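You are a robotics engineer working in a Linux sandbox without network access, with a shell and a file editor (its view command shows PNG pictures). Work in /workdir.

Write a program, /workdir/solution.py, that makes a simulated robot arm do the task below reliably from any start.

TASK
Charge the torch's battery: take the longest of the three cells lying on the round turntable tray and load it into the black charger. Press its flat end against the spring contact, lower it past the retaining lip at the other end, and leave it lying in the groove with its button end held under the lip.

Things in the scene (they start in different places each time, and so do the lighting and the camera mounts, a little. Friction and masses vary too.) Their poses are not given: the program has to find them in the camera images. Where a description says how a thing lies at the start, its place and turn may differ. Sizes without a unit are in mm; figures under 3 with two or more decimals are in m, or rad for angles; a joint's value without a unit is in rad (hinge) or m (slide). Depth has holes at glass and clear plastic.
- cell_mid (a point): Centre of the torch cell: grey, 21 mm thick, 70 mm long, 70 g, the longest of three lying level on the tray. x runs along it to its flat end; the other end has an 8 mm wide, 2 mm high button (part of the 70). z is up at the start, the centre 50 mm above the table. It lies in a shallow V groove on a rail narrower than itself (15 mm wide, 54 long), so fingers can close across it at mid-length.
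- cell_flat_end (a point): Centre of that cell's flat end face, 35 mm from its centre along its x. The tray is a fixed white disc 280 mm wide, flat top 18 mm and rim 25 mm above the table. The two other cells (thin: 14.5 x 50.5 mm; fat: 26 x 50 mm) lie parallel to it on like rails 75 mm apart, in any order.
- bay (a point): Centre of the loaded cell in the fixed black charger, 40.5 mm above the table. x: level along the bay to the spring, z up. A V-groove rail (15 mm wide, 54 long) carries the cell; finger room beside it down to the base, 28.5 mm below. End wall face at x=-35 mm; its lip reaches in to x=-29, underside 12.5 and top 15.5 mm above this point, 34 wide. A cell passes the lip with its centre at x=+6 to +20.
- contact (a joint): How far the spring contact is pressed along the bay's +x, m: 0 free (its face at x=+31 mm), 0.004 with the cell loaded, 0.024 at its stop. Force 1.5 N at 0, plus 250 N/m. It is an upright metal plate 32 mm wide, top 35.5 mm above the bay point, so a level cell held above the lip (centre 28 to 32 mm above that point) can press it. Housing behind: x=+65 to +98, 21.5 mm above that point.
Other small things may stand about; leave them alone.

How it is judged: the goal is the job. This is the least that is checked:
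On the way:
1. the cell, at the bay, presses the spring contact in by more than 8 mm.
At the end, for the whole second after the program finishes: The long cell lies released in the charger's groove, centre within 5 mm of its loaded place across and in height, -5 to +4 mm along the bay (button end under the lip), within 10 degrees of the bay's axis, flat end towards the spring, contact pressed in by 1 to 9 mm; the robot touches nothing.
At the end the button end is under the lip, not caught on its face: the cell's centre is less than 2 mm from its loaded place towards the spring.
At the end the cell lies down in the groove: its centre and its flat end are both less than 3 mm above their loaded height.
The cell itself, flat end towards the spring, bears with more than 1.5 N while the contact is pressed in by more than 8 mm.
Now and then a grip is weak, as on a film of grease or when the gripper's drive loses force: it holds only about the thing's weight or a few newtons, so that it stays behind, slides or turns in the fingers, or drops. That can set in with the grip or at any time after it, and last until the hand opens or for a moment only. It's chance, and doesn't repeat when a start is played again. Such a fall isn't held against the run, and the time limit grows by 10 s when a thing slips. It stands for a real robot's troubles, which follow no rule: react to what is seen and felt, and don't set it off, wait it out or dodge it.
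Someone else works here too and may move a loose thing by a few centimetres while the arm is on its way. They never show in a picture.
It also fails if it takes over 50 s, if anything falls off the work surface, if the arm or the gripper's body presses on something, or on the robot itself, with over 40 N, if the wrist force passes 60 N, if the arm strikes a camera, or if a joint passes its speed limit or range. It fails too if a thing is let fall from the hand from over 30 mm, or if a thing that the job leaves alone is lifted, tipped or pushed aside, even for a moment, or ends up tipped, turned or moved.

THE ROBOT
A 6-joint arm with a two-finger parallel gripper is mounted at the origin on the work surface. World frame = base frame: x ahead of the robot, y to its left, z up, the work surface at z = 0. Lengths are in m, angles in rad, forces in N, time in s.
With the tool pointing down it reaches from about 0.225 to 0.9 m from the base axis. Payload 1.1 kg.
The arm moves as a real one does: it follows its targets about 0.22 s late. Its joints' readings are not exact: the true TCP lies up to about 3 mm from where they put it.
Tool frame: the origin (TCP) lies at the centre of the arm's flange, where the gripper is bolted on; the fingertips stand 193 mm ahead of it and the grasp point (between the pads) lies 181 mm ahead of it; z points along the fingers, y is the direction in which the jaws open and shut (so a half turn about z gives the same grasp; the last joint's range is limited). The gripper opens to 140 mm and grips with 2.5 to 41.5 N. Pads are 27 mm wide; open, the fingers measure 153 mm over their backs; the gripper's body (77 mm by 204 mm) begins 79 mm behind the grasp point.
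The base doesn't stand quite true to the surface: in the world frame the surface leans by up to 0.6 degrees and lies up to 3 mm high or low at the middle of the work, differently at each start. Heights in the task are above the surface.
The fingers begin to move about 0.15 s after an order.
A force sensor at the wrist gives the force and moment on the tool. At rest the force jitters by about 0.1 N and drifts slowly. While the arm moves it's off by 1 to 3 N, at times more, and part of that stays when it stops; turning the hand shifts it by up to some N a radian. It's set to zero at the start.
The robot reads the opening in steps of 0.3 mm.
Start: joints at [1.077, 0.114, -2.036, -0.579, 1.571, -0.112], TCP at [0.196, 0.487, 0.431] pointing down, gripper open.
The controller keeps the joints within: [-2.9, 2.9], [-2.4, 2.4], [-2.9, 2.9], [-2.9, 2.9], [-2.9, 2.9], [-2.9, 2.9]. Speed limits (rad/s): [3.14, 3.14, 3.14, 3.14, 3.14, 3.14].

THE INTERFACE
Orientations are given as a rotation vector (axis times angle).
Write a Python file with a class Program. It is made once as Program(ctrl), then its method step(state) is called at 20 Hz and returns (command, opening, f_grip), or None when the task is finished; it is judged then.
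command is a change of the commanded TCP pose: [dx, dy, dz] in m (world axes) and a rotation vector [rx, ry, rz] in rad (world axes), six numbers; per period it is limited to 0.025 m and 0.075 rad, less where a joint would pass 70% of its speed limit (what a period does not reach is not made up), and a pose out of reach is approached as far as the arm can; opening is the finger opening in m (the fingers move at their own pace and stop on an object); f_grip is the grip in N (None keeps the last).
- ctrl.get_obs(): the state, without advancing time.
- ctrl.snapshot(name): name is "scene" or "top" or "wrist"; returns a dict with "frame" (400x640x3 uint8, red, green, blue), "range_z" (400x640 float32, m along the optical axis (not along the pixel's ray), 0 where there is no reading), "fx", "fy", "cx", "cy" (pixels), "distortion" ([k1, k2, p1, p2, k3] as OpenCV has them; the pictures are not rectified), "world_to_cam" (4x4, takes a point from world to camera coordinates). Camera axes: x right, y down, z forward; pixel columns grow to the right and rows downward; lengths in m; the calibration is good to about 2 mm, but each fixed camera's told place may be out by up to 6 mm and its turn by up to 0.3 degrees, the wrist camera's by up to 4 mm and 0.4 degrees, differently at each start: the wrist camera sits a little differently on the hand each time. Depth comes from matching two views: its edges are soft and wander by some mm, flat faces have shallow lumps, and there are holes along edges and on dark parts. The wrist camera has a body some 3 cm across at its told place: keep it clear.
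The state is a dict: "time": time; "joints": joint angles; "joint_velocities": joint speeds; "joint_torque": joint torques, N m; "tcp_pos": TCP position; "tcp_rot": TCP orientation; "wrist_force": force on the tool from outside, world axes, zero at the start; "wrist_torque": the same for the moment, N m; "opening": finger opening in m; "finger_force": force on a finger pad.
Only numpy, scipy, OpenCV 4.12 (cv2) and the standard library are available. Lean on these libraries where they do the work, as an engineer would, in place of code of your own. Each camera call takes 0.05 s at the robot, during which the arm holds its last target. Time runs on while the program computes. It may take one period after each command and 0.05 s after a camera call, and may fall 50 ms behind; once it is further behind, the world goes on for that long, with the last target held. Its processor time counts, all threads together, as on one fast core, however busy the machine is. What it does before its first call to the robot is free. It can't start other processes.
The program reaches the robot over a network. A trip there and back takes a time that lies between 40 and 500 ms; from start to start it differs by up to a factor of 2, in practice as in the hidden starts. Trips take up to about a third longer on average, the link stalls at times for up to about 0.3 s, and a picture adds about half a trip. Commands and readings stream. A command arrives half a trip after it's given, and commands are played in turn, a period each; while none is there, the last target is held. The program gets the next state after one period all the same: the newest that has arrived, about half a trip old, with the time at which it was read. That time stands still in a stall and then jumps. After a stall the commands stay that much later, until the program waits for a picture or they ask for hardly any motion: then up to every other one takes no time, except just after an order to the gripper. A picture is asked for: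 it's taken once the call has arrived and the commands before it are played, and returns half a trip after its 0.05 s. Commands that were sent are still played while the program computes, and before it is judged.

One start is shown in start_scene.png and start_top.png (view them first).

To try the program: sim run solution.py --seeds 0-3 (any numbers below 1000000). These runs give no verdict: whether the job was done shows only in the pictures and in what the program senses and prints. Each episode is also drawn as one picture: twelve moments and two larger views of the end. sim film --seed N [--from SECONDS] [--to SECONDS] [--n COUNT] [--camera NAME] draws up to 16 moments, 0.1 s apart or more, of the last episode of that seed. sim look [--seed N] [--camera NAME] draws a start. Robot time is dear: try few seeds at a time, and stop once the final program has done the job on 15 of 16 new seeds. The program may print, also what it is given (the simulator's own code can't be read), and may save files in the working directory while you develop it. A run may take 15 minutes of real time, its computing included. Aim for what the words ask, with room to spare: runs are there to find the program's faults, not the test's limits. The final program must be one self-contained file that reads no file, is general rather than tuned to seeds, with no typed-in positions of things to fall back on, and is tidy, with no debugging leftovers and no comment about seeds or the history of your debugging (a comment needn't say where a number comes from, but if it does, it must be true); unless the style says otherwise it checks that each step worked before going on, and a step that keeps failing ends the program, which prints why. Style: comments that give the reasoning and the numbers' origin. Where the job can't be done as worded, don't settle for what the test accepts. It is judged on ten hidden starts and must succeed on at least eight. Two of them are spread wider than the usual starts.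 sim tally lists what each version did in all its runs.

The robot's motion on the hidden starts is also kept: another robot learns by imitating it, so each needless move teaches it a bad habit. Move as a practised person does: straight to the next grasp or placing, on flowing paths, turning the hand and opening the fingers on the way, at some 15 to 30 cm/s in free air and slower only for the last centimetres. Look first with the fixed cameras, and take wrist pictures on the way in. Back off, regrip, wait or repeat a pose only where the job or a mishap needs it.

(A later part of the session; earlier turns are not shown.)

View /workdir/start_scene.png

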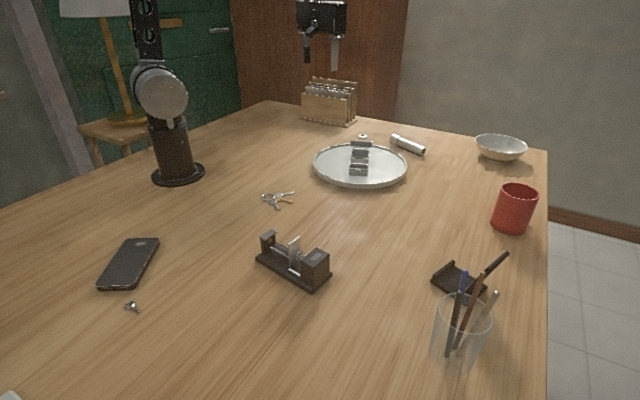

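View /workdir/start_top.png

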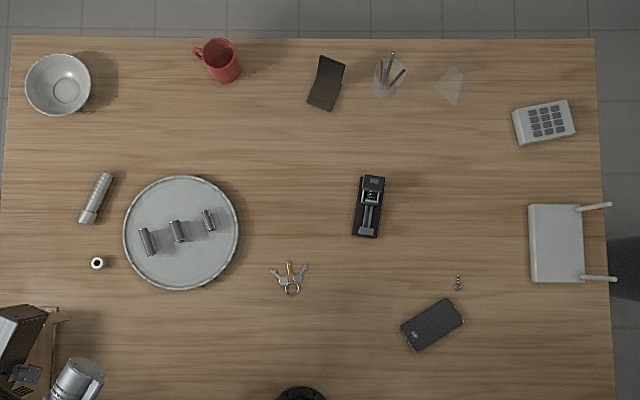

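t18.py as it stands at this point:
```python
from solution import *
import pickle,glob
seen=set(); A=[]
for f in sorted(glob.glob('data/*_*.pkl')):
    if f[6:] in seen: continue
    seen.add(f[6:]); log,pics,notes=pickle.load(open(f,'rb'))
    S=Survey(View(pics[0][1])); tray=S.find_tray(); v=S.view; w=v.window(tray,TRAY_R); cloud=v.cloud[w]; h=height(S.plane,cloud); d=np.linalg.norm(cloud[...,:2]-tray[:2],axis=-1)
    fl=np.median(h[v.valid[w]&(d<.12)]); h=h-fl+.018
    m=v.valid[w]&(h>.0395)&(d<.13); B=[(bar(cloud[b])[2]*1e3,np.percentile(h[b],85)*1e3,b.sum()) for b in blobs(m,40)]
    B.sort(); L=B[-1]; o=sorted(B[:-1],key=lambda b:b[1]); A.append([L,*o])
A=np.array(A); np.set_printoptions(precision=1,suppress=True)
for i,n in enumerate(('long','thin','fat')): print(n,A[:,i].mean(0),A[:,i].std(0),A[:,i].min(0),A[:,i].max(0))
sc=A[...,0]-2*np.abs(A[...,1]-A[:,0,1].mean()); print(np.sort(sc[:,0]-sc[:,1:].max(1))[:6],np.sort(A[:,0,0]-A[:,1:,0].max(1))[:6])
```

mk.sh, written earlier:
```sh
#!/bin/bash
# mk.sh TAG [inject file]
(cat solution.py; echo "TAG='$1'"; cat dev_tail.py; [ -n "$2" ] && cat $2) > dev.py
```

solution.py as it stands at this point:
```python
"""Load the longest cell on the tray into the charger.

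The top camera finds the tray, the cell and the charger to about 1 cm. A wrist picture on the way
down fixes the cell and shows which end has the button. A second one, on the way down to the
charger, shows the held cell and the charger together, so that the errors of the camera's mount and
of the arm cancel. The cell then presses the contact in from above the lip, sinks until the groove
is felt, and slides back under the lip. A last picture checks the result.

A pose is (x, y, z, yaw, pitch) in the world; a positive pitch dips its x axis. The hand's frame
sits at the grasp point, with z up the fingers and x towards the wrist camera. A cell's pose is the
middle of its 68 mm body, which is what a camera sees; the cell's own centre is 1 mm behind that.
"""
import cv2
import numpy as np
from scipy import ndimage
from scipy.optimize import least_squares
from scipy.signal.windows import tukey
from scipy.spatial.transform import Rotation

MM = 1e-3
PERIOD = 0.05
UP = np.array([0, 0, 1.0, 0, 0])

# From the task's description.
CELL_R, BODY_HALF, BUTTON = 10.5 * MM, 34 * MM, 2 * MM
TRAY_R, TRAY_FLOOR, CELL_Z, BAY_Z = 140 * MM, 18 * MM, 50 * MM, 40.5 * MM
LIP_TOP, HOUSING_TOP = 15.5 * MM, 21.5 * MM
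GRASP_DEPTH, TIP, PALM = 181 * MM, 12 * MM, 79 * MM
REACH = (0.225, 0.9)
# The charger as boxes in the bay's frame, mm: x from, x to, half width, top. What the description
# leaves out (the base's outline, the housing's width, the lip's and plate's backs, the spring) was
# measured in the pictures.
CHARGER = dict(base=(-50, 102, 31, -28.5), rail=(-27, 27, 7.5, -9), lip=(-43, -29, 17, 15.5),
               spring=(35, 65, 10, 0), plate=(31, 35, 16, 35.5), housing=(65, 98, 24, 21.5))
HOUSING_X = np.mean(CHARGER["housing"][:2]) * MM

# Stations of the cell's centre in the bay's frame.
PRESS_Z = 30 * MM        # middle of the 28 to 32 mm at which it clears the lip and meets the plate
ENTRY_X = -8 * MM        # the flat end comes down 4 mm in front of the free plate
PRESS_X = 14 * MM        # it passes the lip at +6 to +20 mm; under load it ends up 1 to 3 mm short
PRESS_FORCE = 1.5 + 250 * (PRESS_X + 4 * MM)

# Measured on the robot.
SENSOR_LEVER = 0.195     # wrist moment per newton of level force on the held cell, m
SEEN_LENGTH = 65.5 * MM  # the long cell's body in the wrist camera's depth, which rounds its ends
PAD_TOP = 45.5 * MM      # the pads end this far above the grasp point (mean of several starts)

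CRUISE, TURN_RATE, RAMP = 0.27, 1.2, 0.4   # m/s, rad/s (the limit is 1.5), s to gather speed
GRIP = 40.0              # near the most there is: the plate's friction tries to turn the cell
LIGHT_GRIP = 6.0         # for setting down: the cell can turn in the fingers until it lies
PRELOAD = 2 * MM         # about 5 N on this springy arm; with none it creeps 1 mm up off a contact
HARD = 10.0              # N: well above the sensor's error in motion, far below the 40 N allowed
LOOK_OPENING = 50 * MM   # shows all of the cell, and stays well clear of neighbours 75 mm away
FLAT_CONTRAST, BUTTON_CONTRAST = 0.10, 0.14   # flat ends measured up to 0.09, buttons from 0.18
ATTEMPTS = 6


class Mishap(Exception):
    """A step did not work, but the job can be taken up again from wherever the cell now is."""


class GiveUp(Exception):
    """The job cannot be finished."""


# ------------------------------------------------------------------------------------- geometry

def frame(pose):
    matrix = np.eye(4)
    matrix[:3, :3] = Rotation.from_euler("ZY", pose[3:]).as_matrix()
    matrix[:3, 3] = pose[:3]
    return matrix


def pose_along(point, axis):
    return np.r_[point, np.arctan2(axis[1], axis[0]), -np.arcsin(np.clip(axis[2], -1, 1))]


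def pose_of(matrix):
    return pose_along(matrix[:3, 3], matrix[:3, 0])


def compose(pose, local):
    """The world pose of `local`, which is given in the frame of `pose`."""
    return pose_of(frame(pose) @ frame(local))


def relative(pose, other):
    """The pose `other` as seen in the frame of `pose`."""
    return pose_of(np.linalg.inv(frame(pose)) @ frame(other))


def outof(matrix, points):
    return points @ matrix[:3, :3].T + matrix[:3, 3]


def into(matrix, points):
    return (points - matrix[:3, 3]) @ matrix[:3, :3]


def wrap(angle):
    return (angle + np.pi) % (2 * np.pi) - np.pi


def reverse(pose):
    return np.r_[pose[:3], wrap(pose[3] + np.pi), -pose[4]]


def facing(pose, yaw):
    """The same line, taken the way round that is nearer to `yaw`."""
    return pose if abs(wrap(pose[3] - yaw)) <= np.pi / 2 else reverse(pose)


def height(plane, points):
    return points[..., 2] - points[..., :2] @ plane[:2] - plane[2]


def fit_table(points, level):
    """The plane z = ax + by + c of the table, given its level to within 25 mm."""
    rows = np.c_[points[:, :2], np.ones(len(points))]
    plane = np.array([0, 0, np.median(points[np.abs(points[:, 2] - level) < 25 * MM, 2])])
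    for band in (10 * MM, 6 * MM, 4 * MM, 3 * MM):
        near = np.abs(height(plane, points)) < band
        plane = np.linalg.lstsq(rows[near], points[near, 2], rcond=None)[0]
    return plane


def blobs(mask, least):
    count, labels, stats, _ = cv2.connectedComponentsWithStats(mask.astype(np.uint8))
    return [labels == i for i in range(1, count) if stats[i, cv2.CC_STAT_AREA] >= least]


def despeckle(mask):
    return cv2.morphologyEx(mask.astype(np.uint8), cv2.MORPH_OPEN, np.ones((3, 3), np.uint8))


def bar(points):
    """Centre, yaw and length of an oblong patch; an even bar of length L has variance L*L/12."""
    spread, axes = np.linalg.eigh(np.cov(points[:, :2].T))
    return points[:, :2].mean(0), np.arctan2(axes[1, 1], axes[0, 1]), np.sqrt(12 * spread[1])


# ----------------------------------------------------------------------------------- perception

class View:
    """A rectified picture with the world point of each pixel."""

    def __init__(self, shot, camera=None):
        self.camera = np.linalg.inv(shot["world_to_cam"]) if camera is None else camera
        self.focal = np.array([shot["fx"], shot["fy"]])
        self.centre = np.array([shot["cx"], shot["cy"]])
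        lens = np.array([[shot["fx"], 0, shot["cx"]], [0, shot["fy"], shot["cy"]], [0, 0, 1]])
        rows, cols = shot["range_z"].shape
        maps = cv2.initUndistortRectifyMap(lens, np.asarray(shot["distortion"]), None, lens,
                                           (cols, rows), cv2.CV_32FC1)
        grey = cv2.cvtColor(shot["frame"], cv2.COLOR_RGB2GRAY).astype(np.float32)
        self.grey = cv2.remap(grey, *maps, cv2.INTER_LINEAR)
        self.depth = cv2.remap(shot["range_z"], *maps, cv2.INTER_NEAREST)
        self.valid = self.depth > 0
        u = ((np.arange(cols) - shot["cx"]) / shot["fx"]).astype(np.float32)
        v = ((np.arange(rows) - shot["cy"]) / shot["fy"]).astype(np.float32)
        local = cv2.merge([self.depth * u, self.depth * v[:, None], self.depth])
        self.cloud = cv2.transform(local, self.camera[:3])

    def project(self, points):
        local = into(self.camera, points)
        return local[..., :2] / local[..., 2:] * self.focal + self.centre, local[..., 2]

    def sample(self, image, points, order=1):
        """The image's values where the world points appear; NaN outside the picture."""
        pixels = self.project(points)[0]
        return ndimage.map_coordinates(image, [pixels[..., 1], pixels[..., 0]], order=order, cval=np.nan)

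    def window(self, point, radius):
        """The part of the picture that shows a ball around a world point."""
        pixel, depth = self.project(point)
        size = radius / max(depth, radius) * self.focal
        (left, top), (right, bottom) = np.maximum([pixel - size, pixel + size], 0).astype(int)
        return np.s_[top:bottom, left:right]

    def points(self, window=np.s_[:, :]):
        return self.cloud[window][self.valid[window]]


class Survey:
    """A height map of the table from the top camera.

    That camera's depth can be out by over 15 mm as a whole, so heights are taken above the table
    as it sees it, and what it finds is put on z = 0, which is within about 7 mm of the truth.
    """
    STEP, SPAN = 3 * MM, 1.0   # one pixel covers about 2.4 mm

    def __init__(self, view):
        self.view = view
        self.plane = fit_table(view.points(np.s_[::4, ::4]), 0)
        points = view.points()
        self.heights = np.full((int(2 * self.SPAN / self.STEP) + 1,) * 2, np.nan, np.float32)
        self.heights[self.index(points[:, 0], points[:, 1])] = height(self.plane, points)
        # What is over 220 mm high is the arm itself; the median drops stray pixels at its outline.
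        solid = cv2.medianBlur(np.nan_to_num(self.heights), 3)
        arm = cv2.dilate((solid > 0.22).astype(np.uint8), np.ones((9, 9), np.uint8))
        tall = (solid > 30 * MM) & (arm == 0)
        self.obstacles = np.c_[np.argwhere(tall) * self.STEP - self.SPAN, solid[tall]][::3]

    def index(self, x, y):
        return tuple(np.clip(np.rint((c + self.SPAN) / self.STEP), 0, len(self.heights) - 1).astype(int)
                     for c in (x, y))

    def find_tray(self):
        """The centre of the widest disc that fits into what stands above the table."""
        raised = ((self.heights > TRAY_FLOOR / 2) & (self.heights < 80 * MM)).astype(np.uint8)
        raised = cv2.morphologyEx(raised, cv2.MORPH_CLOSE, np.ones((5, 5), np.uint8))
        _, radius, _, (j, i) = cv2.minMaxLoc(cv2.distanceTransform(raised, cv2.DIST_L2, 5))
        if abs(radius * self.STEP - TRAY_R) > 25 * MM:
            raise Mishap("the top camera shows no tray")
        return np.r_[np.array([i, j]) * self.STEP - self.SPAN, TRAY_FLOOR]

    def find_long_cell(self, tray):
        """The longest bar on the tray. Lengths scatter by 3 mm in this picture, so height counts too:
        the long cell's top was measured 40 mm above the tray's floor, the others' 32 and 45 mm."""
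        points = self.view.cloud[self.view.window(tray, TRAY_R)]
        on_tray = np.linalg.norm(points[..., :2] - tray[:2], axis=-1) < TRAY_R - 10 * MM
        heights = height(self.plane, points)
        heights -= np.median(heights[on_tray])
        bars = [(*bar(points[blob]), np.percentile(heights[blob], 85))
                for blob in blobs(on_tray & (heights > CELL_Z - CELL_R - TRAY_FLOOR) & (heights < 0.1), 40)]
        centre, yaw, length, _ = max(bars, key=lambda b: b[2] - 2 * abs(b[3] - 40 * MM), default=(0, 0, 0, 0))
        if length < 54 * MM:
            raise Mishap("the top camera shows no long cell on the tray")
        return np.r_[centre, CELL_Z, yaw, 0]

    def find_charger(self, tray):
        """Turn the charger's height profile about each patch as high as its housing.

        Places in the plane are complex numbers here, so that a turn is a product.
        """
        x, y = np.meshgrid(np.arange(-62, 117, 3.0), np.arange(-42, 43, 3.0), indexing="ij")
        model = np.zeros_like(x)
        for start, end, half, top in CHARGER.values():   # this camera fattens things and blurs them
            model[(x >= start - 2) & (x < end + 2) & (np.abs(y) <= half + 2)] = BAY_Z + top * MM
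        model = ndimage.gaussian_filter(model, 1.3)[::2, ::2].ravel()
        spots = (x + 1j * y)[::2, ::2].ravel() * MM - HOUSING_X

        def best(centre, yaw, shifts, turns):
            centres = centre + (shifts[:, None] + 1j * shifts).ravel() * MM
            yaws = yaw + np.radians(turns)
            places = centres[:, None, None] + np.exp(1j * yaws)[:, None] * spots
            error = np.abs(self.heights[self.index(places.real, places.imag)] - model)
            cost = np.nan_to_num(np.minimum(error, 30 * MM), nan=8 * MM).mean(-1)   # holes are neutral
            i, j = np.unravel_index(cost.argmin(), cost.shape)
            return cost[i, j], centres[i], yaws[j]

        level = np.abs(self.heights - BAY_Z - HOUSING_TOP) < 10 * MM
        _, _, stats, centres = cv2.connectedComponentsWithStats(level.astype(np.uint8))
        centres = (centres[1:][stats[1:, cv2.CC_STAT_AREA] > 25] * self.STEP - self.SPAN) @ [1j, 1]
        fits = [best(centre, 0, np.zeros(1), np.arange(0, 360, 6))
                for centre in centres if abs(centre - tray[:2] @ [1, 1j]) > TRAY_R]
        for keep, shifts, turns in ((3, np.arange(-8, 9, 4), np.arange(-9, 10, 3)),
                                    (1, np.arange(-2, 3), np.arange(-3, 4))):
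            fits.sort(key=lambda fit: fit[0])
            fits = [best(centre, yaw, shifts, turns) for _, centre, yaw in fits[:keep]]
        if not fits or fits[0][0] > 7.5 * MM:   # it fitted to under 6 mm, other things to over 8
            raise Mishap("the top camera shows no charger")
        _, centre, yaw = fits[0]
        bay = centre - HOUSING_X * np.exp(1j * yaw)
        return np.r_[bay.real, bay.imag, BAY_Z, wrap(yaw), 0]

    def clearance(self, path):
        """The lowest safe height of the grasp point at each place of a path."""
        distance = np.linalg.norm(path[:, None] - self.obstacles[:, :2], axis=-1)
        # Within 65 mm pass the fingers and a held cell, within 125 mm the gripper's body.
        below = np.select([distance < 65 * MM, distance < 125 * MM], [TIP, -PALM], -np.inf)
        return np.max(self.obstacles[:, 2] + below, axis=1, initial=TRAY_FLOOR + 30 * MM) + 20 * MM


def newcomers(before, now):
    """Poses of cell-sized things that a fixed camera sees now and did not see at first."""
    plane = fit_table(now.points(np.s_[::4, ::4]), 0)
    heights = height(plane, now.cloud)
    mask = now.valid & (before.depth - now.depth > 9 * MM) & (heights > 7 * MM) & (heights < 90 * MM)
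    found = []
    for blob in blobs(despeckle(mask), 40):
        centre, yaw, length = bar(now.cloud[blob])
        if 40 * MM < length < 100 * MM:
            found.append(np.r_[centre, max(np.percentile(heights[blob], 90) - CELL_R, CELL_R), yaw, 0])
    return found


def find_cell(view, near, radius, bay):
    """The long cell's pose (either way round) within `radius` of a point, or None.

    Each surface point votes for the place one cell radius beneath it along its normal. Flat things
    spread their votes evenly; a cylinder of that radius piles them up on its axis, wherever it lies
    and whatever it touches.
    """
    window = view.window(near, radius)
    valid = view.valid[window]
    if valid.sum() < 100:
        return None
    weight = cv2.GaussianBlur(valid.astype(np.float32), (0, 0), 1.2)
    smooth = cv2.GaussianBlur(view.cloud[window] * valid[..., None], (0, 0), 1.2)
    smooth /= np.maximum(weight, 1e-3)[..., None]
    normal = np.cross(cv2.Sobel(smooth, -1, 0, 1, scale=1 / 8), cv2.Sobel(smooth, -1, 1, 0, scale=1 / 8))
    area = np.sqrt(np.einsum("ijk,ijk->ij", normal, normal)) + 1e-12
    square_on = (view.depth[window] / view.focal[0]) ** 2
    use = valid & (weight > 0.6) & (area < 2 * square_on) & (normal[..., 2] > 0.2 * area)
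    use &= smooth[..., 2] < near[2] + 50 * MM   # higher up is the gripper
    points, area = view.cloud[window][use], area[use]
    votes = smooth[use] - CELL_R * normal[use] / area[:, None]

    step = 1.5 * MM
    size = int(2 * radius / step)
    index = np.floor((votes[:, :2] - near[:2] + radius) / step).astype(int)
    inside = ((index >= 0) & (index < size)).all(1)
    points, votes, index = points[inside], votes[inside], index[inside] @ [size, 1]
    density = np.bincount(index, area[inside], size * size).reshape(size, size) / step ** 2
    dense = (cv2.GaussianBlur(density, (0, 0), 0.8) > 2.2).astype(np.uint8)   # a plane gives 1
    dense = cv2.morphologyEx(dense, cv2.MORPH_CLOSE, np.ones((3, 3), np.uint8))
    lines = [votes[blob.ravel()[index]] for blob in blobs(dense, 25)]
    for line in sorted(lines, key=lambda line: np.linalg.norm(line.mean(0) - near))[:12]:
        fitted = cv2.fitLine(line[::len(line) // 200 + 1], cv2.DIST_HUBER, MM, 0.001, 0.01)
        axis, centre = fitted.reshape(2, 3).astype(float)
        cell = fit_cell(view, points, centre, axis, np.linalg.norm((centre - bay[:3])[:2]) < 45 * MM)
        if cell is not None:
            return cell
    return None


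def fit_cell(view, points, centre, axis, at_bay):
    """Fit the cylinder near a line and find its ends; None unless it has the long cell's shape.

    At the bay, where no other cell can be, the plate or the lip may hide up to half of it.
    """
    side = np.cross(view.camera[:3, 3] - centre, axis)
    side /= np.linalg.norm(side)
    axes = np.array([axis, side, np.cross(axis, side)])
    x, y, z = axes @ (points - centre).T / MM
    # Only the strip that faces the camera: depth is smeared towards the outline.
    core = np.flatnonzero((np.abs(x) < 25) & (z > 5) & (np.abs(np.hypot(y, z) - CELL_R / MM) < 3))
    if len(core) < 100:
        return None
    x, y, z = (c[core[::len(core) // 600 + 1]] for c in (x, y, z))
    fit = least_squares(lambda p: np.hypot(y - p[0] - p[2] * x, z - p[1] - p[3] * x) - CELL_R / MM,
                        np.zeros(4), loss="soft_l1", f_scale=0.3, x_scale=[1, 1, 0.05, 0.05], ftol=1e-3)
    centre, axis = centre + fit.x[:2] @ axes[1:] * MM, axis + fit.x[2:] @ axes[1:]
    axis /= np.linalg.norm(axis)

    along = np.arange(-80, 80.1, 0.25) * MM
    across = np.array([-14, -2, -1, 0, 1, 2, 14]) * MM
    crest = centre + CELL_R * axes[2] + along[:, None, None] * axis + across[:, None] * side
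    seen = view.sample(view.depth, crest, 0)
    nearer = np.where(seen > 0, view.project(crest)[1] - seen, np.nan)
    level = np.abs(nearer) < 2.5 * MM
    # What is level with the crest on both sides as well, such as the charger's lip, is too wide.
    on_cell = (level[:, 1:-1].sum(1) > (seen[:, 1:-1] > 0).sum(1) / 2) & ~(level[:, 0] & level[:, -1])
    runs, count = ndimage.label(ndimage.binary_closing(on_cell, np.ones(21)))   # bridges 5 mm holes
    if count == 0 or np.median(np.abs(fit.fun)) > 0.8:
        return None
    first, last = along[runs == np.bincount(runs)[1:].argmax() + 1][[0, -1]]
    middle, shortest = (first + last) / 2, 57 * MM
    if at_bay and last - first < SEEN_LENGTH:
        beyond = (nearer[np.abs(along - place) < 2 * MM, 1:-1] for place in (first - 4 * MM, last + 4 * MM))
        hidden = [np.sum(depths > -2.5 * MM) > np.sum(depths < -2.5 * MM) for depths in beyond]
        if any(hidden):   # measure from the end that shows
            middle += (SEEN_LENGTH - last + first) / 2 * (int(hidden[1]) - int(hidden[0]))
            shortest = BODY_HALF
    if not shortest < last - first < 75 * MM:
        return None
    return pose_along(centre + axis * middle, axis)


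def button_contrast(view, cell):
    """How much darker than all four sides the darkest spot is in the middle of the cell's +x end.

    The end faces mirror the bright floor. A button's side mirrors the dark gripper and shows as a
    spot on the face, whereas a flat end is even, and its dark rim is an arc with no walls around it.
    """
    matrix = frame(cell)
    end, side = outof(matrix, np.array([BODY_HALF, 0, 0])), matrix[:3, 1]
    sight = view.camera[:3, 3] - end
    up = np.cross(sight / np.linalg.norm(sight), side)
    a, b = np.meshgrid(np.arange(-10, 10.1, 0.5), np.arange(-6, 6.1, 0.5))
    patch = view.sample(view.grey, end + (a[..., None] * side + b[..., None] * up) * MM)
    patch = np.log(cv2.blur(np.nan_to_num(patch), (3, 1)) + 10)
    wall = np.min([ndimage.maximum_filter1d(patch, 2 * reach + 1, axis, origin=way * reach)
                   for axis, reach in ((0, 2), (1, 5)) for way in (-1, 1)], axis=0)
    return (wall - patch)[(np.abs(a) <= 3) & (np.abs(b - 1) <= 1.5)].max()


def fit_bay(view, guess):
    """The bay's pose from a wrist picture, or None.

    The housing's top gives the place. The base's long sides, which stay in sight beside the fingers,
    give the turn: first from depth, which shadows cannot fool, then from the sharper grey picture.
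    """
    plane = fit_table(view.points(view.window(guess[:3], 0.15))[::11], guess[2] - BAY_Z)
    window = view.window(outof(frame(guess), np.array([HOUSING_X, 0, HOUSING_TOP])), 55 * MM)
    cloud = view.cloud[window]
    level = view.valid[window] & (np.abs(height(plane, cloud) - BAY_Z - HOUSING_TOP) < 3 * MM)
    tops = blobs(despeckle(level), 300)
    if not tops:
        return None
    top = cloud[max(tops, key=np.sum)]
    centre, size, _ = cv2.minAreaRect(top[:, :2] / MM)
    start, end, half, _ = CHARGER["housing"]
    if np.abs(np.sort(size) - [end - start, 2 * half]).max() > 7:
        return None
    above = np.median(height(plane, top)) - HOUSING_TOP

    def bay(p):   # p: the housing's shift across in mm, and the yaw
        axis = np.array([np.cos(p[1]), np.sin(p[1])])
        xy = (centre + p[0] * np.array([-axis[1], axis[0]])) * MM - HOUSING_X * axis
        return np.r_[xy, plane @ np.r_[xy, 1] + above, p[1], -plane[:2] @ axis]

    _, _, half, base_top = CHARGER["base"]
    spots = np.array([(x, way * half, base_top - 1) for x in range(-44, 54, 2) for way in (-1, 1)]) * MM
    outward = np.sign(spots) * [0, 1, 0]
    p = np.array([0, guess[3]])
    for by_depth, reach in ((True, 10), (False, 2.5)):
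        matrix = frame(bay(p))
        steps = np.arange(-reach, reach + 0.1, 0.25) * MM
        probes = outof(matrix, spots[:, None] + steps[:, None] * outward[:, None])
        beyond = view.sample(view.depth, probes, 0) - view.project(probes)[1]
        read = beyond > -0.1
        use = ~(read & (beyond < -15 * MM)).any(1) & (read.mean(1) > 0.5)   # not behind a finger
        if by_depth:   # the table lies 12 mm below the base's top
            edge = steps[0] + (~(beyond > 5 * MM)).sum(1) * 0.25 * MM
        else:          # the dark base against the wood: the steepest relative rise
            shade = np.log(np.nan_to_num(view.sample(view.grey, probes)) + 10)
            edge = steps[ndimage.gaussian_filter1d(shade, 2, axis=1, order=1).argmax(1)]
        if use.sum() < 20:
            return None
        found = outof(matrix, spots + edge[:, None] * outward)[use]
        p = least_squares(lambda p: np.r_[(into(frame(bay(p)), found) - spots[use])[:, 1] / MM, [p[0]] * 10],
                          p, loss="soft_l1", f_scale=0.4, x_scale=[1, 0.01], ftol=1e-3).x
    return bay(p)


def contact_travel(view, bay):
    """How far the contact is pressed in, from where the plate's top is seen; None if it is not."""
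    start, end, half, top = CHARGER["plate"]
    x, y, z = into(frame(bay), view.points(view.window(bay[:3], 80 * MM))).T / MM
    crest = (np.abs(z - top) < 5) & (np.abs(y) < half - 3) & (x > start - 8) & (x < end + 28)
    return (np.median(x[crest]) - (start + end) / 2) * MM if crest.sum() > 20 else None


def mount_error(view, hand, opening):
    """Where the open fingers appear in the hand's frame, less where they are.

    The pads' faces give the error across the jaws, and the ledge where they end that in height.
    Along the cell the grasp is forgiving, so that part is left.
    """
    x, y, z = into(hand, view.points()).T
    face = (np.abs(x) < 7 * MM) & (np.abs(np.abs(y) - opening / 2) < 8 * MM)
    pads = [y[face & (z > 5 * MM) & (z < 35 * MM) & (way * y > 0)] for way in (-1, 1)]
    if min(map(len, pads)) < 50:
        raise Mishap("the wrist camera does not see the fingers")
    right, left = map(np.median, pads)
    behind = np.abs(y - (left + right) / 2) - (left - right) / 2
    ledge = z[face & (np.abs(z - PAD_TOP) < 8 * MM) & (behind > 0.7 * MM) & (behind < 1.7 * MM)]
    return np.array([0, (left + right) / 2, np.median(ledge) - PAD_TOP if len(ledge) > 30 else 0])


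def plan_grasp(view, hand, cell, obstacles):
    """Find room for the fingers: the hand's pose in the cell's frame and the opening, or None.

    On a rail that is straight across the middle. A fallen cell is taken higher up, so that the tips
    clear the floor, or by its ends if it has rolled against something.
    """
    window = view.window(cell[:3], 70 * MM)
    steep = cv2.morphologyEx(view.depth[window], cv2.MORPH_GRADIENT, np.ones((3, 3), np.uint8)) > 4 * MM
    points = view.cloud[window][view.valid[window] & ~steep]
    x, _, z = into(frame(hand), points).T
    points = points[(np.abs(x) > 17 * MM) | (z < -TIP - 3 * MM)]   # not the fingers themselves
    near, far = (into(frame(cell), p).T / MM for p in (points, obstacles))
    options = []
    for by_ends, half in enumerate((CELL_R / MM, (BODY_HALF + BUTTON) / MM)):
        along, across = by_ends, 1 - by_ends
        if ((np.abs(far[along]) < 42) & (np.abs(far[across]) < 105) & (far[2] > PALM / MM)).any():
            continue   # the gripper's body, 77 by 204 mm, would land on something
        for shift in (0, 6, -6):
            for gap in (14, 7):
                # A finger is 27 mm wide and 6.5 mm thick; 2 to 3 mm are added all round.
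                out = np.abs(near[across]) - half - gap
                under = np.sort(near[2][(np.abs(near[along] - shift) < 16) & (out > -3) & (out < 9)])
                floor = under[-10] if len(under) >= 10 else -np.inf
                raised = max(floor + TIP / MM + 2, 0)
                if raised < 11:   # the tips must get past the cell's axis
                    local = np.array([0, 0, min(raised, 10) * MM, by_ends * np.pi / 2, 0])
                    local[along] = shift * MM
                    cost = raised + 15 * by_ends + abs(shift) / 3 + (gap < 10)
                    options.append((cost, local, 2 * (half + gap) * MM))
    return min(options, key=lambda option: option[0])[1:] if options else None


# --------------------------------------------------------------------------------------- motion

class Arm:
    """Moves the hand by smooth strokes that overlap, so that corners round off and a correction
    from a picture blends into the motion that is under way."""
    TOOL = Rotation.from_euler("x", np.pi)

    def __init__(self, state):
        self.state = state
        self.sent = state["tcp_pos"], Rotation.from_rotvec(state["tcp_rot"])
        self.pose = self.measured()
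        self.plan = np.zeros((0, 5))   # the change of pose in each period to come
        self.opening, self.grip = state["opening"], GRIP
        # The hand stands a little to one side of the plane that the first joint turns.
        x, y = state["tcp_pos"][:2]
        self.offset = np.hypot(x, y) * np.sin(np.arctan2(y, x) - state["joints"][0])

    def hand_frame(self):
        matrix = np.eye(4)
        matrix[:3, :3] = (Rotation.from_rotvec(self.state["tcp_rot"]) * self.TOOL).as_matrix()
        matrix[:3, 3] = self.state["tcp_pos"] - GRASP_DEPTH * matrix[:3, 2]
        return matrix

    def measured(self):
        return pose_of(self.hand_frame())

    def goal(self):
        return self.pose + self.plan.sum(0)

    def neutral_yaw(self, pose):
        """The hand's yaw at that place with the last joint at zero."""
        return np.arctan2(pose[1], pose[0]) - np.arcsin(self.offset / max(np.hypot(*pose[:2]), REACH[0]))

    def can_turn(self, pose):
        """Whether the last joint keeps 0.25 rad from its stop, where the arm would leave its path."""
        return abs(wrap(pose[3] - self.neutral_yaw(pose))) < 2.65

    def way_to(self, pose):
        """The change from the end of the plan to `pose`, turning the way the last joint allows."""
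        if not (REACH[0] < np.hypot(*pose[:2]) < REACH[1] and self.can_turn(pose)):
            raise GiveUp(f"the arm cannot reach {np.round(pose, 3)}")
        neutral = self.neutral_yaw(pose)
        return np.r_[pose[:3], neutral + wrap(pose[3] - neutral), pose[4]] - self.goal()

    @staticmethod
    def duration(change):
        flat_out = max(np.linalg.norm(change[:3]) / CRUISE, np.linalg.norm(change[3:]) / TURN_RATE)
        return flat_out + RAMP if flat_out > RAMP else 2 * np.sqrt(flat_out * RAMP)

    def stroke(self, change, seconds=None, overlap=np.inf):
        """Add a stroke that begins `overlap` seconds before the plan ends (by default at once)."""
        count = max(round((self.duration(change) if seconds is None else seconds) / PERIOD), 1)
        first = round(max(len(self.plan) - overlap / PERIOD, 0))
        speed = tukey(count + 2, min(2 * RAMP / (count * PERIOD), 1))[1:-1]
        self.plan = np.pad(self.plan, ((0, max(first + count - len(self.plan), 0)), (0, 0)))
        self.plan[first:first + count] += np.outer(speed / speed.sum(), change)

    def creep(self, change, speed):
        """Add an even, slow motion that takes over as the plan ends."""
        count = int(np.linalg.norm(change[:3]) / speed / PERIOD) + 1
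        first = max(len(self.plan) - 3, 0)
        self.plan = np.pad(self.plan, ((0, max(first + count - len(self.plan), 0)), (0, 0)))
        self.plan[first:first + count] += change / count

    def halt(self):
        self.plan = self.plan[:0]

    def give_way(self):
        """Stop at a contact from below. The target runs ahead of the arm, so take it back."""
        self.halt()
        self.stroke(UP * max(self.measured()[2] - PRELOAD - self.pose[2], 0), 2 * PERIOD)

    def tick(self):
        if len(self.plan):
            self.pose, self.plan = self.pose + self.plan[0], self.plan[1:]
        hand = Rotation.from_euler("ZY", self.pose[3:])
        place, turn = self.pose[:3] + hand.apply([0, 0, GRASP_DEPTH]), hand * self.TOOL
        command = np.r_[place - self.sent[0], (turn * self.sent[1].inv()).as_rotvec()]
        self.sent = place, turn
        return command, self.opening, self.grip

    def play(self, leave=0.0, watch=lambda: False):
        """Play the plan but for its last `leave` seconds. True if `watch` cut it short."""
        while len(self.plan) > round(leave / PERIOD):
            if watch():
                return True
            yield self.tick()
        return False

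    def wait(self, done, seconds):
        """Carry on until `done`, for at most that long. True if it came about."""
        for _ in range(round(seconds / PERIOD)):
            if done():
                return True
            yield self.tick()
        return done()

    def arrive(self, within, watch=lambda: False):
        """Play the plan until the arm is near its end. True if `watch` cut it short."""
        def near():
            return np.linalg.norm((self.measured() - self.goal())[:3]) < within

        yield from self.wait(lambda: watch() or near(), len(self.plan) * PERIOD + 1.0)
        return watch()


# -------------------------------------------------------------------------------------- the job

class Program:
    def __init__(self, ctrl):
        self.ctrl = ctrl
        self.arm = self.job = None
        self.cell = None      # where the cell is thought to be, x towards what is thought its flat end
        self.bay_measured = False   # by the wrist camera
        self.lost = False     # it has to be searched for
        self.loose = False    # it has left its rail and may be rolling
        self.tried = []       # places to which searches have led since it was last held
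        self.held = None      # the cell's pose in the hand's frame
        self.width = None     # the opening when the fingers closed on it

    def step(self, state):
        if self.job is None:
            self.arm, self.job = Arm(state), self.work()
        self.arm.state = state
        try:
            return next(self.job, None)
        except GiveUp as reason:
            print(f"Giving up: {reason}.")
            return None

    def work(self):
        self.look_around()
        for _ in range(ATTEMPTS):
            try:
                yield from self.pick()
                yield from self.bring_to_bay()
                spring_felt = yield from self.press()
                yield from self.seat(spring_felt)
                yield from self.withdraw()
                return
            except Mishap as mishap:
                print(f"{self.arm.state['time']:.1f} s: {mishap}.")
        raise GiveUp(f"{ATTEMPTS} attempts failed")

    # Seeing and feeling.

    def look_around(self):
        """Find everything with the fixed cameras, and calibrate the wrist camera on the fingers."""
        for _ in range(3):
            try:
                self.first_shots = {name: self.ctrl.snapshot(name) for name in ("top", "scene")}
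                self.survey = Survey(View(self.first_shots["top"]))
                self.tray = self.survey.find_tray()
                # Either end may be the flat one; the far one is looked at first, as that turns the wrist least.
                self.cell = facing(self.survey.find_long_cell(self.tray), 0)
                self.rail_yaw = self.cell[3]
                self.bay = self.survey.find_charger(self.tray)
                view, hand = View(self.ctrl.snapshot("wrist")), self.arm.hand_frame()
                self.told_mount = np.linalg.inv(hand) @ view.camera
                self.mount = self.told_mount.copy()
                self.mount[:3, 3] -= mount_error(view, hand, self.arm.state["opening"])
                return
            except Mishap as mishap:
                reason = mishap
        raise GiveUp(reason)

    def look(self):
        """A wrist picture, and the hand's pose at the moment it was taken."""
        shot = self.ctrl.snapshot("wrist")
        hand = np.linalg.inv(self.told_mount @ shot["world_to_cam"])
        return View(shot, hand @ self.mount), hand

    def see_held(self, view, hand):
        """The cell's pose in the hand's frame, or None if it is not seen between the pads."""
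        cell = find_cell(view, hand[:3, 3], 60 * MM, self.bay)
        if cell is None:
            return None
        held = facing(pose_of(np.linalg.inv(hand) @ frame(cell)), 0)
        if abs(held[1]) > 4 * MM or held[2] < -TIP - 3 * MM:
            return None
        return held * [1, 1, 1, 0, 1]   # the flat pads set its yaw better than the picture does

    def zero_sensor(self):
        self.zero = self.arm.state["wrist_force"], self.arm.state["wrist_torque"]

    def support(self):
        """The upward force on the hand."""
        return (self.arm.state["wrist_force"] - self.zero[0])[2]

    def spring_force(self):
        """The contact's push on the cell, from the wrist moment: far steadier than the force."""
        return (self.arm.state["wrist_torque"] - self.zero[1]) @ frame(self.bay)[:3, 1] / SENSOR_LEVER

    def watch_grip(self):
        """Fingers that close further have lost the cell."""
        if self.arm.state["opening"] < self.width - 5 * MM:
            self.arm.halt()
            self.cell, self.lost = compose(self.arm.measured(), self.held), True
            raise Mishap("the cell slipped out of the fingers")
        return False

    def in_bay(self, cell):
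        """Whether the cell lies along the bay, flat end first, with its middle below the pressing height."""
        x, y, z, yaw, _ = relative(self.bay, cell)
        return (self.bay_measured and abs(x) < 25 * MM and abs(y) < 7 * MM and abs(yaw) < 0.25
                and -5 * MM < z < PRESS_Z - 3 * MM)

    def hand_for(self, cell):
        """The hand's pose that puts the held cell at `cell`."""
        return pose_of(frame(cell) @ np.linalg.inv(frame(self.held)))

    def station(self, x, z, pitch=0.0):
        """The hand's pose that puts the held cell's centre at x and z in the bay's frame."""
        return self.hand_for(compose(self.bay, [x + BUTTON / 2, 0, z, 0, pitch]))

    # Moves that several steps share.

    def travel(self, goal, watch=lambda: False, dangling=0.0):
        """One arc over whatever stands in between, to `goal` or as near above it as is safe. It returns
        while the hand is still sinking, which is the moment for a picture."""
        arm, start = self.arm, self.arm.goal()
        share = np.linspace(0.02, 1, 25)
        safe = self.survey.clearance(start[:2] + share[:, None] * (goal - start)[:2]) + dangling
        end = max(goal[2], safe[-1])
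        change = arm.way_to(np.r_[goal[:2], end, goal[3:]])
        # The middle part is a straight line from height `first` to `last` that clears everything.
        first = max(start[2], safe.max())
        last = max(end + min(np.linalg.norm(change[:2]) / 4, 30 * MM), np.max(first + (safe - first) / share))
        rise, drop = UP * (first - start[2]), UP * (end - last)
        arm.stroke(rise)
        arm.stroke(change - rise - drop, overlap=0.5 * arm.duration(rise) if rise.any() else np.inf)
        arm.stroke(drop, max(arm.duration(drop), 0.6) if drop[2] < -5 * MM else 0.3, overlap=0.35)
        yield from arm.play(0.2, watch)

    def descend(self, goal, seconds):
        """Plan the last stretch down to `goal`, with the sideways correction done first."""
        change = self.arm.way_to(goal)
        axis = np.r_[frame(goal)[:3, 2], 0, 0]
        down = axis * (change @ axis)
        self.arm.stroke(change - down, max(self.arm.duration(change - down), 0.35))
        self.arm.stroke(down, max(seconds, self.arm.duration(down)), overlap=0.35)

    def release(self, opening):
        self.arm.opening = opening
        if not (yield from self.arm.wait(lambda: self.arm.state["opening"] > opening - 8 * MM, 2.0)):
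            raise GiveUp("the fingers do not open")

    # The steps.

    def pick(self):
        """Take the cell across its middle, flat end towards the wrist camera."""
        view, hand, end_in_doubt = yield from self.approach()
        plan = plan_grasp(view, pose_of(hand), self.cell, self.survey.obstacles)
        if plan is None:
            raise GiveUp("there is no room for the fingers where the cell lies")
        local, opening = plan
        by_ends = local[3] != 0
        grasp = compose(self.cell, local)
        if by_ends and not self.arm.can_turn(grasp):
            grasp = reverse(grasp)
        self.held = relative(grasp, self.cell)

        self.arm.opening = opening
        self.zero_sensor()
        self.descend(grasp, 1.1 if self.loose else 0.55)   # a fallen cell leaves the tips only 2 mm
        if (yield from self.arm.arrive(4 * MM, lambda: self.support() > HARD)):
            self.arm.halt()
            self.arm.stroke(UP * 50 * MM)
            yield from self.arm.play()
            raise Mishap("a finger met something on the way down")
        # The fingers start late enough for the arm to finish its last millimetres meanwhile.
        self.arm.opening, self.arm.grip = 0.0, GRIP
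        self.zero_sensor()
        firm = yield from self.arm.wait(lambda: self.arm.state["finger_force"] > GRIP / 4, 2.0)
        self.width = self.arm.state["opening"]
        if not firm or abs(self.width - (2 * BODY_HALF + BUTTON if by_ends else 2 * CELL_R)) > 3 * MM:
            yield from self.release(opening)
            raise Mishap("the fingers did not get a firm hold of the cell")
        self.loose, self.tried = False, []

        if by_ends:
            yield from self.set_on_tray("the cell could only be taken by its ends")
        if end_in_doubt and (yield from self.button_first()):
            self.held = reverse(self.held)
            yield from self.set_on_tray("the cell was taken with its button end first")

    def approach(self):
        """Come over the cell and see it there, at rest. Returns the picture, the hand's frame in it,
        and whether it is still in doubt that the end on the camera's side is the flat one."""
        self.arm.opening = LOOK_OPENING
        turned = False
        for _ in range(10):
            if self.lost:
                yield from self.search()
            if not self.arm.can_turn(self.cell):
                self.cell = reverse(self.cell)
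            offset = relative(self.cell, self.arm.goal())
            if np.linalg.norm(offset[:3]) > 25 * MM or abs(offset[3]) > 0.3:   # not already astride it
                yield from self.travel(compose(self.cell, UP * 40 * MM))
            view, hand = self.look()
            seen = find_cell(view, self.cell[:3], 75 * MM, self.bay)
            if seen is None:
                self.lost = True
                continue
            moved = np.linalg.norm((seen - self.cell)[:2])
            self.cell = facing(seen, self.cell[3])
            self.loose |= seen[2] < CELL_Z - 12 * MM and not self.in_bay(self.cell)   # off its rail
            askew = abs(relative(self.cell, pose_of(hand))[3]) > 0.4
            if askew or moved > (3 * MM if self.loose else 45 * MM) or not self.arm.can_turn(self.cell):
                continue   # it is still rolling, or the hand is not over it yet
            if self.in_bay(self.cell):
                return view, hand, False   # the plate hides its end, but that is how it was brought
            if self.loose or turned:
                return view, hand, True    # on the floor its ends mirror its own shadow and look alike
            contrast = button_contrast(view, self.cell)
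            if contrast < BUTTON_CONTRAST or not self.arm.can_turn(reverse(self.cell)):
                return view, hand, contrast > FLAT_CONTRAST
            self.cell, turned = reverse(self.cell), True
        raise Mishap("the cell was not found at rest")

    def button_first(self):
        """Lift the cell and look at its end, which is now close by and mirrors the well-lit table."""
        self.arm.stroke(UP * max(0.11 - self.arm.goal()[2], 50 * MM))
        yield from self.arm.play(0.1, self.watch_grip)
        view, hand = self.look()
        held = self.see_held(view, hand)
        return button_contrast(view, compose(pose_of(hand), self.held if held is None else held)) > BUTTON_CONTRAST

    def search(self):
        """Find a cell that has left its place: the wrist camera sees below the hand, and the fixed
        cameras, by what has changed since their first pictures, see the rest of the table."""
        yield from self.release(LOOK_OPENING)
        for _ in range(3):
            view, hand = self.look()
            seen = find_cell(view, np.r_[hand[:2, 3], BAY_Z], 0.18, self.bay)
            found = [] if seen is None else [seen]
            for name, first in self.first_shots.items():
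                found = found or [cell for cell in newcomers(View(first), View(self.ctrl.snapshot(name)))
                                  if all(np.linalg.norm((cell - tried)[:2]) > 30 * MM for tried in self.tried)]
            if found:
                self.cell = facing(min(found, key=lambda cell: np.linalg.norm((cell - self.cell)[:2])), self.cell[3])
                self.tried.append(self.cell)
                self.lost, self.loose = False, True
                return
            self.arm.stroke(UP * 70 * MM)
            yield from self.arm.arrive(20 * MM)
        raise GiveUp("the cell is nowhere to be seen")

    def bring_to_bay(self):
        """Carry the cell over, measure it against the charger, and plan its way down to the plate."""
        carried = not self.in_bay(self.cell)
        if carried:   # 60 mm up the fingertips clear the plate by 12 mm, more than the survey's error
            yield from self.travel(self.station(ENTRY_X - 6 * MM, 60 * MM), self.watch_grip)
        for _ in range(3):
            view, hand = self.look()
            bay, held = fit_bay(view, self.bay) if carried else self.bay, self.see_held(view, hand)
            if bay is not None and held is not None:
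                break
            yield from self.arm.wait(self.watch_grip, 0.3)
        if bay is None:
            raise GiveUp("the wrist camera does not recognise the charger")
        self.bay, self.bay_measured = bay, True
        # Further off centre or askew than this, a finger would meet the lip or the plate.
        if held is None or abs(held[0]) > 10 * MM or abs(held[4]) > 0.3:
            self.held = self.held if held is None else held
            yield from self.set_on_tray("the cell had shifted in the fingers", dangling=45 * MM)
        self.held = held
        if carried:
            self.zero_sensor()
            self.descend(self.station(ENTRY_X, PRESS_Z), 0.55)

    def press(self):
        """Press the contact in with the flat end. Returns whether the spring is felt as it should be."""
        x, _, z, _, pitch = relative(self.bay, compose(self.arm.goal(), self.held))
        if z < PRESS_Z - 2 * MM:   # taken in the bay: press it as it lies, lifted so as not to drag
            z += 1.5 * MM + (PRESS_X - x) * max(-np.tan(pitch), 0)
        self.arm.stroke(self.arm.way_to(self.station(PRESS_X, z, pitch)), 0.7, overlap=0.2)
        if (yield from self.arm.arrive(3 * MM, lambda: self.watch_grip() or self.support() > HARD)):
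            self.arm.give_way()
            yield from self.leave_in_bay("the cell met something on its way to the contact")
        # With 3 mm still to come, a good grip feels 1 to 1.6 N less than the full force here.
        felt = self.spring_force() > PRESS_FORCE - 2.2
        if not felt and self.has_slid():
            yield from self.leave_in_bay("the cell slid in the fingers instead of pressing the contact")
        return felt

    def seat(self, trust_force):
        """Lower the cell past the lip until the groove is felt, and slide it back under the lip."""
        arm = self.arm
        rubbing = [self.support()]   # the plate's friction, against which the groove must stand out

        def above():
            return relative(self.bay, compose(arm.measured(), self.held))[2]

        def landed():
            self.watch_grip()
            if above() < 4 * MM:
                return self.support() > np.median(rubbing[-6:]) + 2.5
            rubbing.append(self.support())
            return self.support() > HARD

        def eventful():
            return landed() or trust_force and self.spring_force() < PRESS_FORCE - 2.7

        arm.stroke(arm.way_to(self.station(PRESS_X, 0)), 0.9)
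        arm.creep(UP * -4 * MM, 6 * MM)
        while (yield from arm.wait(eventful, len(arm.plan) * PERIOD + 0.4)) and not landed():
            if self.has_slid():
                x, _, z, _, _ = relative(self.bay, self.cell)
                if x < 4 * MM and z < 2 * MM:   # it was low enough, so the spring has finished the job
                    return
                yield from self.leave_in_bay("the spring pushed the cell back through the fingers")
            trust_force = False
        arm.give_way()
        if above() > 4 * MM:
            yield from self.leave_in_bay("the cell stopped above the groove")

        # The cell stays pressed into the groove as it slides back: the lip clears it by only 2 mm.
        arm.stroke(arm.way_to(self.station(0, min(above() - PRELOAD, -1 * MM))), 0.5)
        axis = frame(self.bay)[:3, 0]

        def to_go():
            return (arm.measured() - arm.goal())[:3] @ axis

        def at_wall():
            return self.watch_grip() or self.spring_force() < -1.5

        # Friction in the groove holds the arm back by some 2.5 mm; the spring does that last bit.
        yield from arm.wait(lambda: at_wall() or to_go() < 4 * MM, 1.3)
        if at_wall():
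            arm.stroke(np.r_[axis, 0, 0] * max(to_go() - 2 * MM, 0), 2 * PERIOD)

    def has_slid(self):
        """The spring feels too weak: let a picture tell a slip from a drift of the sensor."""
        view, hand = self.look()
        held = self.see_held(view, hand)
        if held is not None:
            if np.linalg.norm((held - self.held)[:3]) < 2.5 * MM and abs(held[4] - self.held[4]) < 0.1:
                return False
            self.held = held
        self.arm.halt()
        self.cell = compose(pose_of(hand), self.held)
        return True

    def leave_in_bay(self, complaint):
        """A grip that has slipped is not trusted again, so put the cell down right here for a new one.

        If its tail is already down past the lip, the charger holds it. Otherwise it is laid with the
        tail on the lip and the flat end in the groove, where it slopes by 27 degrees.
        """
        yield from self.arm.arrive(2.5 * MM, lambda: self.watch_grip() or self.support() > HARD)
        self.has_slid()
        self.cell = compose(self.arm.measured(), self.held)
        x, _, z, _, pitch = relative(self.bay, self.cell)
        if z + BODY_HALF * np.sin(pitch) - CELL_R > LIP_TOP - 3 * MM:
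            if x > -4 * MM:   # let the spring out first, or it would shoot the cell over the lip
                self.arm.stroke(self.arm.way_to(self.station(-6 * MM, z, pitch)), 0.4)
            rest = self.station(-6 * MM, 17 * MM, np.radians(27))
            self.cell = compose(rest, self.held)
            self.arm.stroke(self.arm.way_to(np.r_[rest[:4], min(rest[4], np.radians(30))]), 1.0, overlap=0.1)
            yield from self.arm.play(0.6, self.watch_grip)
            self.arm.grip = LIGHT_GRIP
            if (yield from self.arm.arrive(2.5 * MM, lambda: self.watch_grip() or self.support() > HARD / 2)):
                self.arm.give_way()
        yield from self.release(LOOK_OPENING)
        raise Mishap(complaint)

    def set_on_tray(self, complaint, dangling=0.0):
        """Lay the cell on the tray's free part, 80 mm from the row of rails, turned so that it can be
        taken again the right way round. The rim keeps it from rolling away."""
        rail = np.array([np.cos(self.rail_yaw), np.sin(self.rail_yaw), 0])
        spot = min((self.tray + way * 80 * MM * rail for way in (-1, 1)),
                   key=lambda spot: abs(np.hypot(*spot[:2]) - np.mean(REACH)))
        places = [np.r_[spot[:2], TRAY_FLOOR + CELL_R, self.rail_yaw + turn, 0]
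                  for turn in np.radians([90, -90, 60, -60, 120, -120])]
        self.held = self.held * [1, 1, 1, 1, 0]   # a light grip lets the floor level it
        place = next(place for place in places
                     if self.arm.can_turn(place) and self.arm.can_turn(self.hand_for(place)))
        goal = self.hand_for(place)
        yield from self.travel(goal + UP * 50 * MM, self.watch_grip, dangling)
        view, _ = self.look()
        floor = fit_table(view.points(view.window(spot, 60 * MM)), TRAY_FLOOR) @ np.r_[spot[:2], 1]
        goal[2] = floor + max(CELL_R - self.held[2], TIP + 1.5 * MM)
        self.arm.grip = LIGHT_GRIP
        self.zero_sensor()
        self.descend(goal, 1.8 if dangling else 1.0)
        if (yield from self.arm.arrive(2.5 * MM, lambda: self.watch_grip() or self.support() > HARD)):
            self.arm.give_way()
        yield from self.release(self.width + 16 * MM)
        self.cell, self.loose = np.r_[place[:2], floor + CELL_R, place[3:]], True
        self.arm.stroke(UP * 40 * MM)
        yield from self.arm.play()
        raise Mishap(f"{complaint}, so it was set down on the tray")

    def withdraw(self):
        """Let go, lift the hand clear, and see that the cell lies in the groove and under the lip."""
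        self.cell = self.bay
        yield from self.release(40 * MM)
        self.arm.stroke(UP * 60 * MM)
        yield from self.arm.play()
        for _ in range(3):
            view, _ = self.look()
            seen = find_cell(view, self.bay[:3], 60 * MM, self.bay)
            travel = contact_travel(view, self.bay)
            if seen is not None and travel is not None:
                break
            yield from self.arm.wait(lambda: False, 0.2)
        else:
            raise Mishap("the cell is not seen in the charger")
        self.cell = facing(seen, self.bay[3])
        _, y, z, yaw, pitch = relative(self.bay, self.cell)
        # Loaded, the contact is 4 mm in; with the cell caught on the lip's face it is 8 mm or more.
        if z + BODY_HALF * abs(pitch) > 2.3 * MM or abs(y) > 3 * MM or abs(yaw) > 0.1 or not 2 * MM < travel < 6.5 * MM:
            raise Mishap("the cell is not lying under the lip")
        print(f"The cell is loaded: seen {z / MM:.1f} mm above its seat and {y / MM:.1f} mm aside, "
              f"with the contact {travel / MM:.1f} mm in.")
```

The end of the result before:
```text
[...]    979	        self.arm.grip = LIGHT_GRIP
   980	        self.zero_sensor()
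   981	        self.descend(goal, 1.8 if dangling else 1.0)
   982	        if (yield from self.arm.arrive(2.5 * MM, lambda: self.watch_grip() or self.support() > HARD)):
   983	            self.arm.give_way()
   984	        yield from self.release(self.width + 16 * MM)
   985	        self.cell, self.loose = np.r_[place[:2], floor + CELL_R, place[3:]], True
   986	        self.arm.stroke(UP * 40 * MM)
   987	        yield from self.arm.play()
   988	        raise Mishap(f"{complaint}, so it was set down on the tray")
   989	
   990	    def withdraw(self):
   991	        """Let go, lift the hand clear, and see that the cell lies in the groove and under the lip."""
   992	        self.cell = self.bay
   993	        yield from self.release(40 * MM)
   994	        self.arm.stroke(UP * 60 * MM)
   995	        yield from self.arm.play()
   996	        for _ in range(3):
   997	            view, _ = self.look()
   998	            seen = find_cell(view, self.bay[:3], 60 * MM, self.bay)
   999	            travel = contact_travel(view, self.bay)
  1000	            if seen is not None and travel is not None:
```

```bash
cd /workdir && sed -n 755,760p solution.py; sed -n 996,1030p solution.py; cat ed.py; cat mk.sh; ls data | head -80; awk 'length>115{print FILENAME": "FNR": "length}' solution.py; cat t17.py
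```

```text
            grasp = reverse(grasp)
        self.held = relative(grasp, self.cell)

        self.arm.opening = opening
        self.zero_sensor()
        self.descend(grasp, 1.1 if self.loose else 0.55)   # a fallen cell leaves the tips only 2 mm
        for _ in range(3):
            view, _ = self.look()
            seen = find_cell(view, self.bay[:3], 60 * MM, self.bay)
            travel = contact_travel(view, self.bay)
            if seen is not None and travel is not None:
                break
            yield from self.arm.wait(lambda: False, 0.2)
        else:
            raise Mishap("the cell is not seen in the charger")
        self.cell = facing(seen, self.bay[3])
        _, y, z, yaw, pitch = relative(self.bay, self.cell)
        # Loaded, the contact is 4 mm in; with the cell caught on the lip's face it is 8 mm or more.
        if z + BODY_HALF * abs(pitch) > 2.3 * MM or abs(y) > 3 * MM or abs(yaw) > 0.1 or not 2 * MM < travel < 6.5 * MM:
            raise Mishap("the cell is not lying under the lip")
        print(f"The cell is loaded: seen {z / MM:.1f} mm above its seat and {y / MM:.1f} mm aside, "
              f"with the contact {travel / MM:.1f} mm in.")
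def edit(*pairs):
    s=open('solution.py').read()
    for a,b in pairs:
        assert s.count(a)==1,(s.count(a),a)
        s=s.replace(a,b)
    open('solution.py','w').write(s)
#!/bin/bash
# mk.sh TAG [inject file]
(cat solution.py; echo "TAG='$1'"; cat dev_tail.py; [ -n "$2" ] && cat $2) > dev.py
a_503_104.pkl
a_563_-124.pkl
a_641_74.pkl
b_419_-154.pkl
b_538_278.pkl
b_544_-274.pkl
b_584_254.pkl
b_587_-235.pkl
b_626_82.pkl
d_527_-295.pkl
d_548_-168.pkl
d_554_260.pkl
d_566_181.pkl
e_482_-339.pkl
e_581_-183.pkl
e_641_-54.pkl
e_673_260.pkl
ends.pk
ends2.pk
ends3.pk
ends4.pk
f_437_-280.pkl
f_509_175.pkl
g_581_236.pkl
g_605_-75.pkl
p0.pkl
p1.pkl
p2.pkl
p3.pkl
q0.pkl
q1.pkl
q2.pkl
r0.pkl
r1.pkl
r2.pkl
s_457_-102.pkl
s_482_-213.pkl
s_503_88.pkl
v_476_-93.pkl
v_503_104.pkl
v_527_-295.pkl
v_587_-235.pkl
v_641_74.pkl
w_476_-93.pkl
w_503_236.pkl
w_548_88.pkl
y_527_191.pkl
solution.py: 836: 117
solution.py: 1008: 120
import re,pickle,glob,numpy as np
src=open('solution.py').read()
src=src.replace("        if length < 58 * MM:","        self.L=sorted(round(bar(cloud[b])[2]*1e3) for b in blobs(mask,40))\n        if length < 58 * MM:")
src=src.replace("            fits.sort(key=lambda fit: fit[0])\n","            fits.sort(key=lambda fit: fit[0])\n            if keep==1: self.C=[round(float(f[0])*1e3,1) for f in fits if abs(f[1]-fits[0][1])>.03][:1]\n")
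src=src.replace("        if not fits or fits[0][0]","        self.c=fits[0][0]; self.area=stats[1:,4][np.argmin(np.abs((cv2.connectedComponentsWithStats(level.astype(np.uint8))[3][1:]*self.STEP-self.SPAN)@[1j,1]-fits[0][1]))]\n        if not fits or fits[0][0]")
src=src.replace("        if abs(radius * self.STEP","        self.r=radius*3\n        if abs(radius * self.STEP")
exec(src); seen=set()
for f in sorted(glob.glob('data/*_*.pkl')):
    if f[6:] in seen: continue
    seen.add(f[6:]); log,pics,notes=pickle.load(open(f,'rb'))
    S=Survey(View(pics[0][1])); t=S.find_tray(); S.find_long_cell(t); S.find_charger(t); print(f,'r %.0f'%S.r,S.L,'cost %.1f'%(S.c*1e3),S.C,S.area)
```

```bash
cd /workdir && cat > e99.py <<'EOF'
from ed import edit
edit(
("under load it ends up 1 to 3 mm short", "under load it ends up to 3 mm short"),
("""            bay, held = fit_bay(view, self.bay) if carried else self.bay, self.see_held(view, hand)
""","""            bay = fit_bay(view, self.bay) if carried else self.bay
            held = self.see_held(view, hand)
"""),
("""                self.cell = facing(min(found, key=lambda cell: np.linalg.norm((cell - self.cell)[:2])), self.cell[3])
""","""                nearest = min(found, key=lambda cell: np.linalg.norm((cell - self.cell)[:2]))
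                self.cell = facing(nearest, self.cell[3])
"""),
("""        # Loaded, the contact is 4 mm in; with the cell caught on the lip's face it is 8 mm or more.
        if z + BODY_HALF * abs(pitch) > 2.3 * MM or abs(y) > 3 * MM or abs(yaw) > 0.1 or not 2 * MM < travel < 6.5 * MM:
""","""        in_groove = z + BODY_HALF * abs(pitch) < 2.3 * MM and abs(y) < 3 * MM and abs(yaw) < 0.1
        # Loaded, the contact is 4 mm in; with the cell caught on the lip's face it is 8 mm or more.
        if not (in_groove and 2 * MM < travel < 6.5 * MM):
"""),
("""        self.has_slid()
        self.cell = compose(self.arm.measured(), self.held)
""","""        self.has_slid()   # it may have slid further since, and this takes its new place in the hand
        self.cell = compose(self.arm.measured(), self.held)
"""),
)
EOF
python3 e99.py && cat > t18.py <<'EOF'
import pickle,glob,numpy as np
exec(open('solution.py').read()); seen=set()
for f in sorted(glob.glob('data/*_*.pkl')):
    if f[6:] in seen: continue
    seen.add(f[6:]); log,pics,notes=pickle.load(open(f,'rb'))
    S=Survey(View(pics[0][1])); t=S.find_tray(); c=S.find_long_cell(t); b=S.find_charger(t); print(f,np.round(c[:2]*1e3),np.round(np.degrees(c[3])),np.round(b[:2]*1e3))
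EOF
python3 t18.py
```

```text
data/a_503_104.pkl [548. 161.] 140.0 [ 473. -152.]
data/a_563_-124.pkl [ 558. -119.] -162.0 [605. 162.]
data/a_641_74.pkl [691. 128.] 135.0 [ 482. -174.]
data/b_419_-154.pkl [ 423. -154.] 178.0 [598. 119.]
data/b_538_278.pkl [534. 348.] -178.0 [ 594. -307.]
data/b_544_-274.pkl [ 547. -273.] 151.0 [504. 140.]
data/b_584_254.pkl [556. 321.] -153.0 [ 484. -245.]
data/b_587_-235.pkl [ 593. -304.] -172.0 [534. 324.]
data/b_626_82.pkl [637. 156.] 167.0 [ 554. -128.]
data/d_527_-295.pkl [ 519. -366.] 177.0 [454. 260.]
data/d_548_-168.pkl [ 542. -170.] -170.0 [578. 149.]
data/d_554_260.pkl [550. 252.] 172.0 [ 520. -197.]
data/d_566_181.pkl [575. 254.] -180.0 [ 523. -131.]
data/e_482_-339.pkl [ 481. -339.] 157.0 [476. 203.]
data/e_581_-183.pkl [ 555. -255.] 163.0 [536. 152.]
data/e_641_-54.pkl [ 662. -128.] -159.0 [613. 283.]
data/e_673_260.pkl [627. 198.] 144.0 [ 573. -194.]
data/f_437_-280.pkl [ 436. -352.] 170.0 [600. 240.]
data/f_509_175.pkl [504. 249.] 180.0 [ 501. -103.]
data/g_581_236.pkl [586. 159.] -179.0 [ 608. -113.]
data/g_605_-75.pkl [ 579. -145.] 169.0 [539. 277.]
data/s_457_-102.pkl [439. -28.] -168.0 [514. 304.]
data/s_482_-213.pkl [ 479. -212.] 168.0 [605. 143.]
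data/s_503_88.pkl [504. 164.] 172.0 [ 594. -320.]
data/v_476_-93.pkl [445. -26.] -153.0 [643. 111.]
data/w_503_236.pkl [486. 306.] -168.0 [ 611. -139.]
data/w_548_88.pkl [488.  43.] 121.0 [ 591. -142.]
data/y_527_191.pkl [490. 253.] -151.0 [577. -69.]
```

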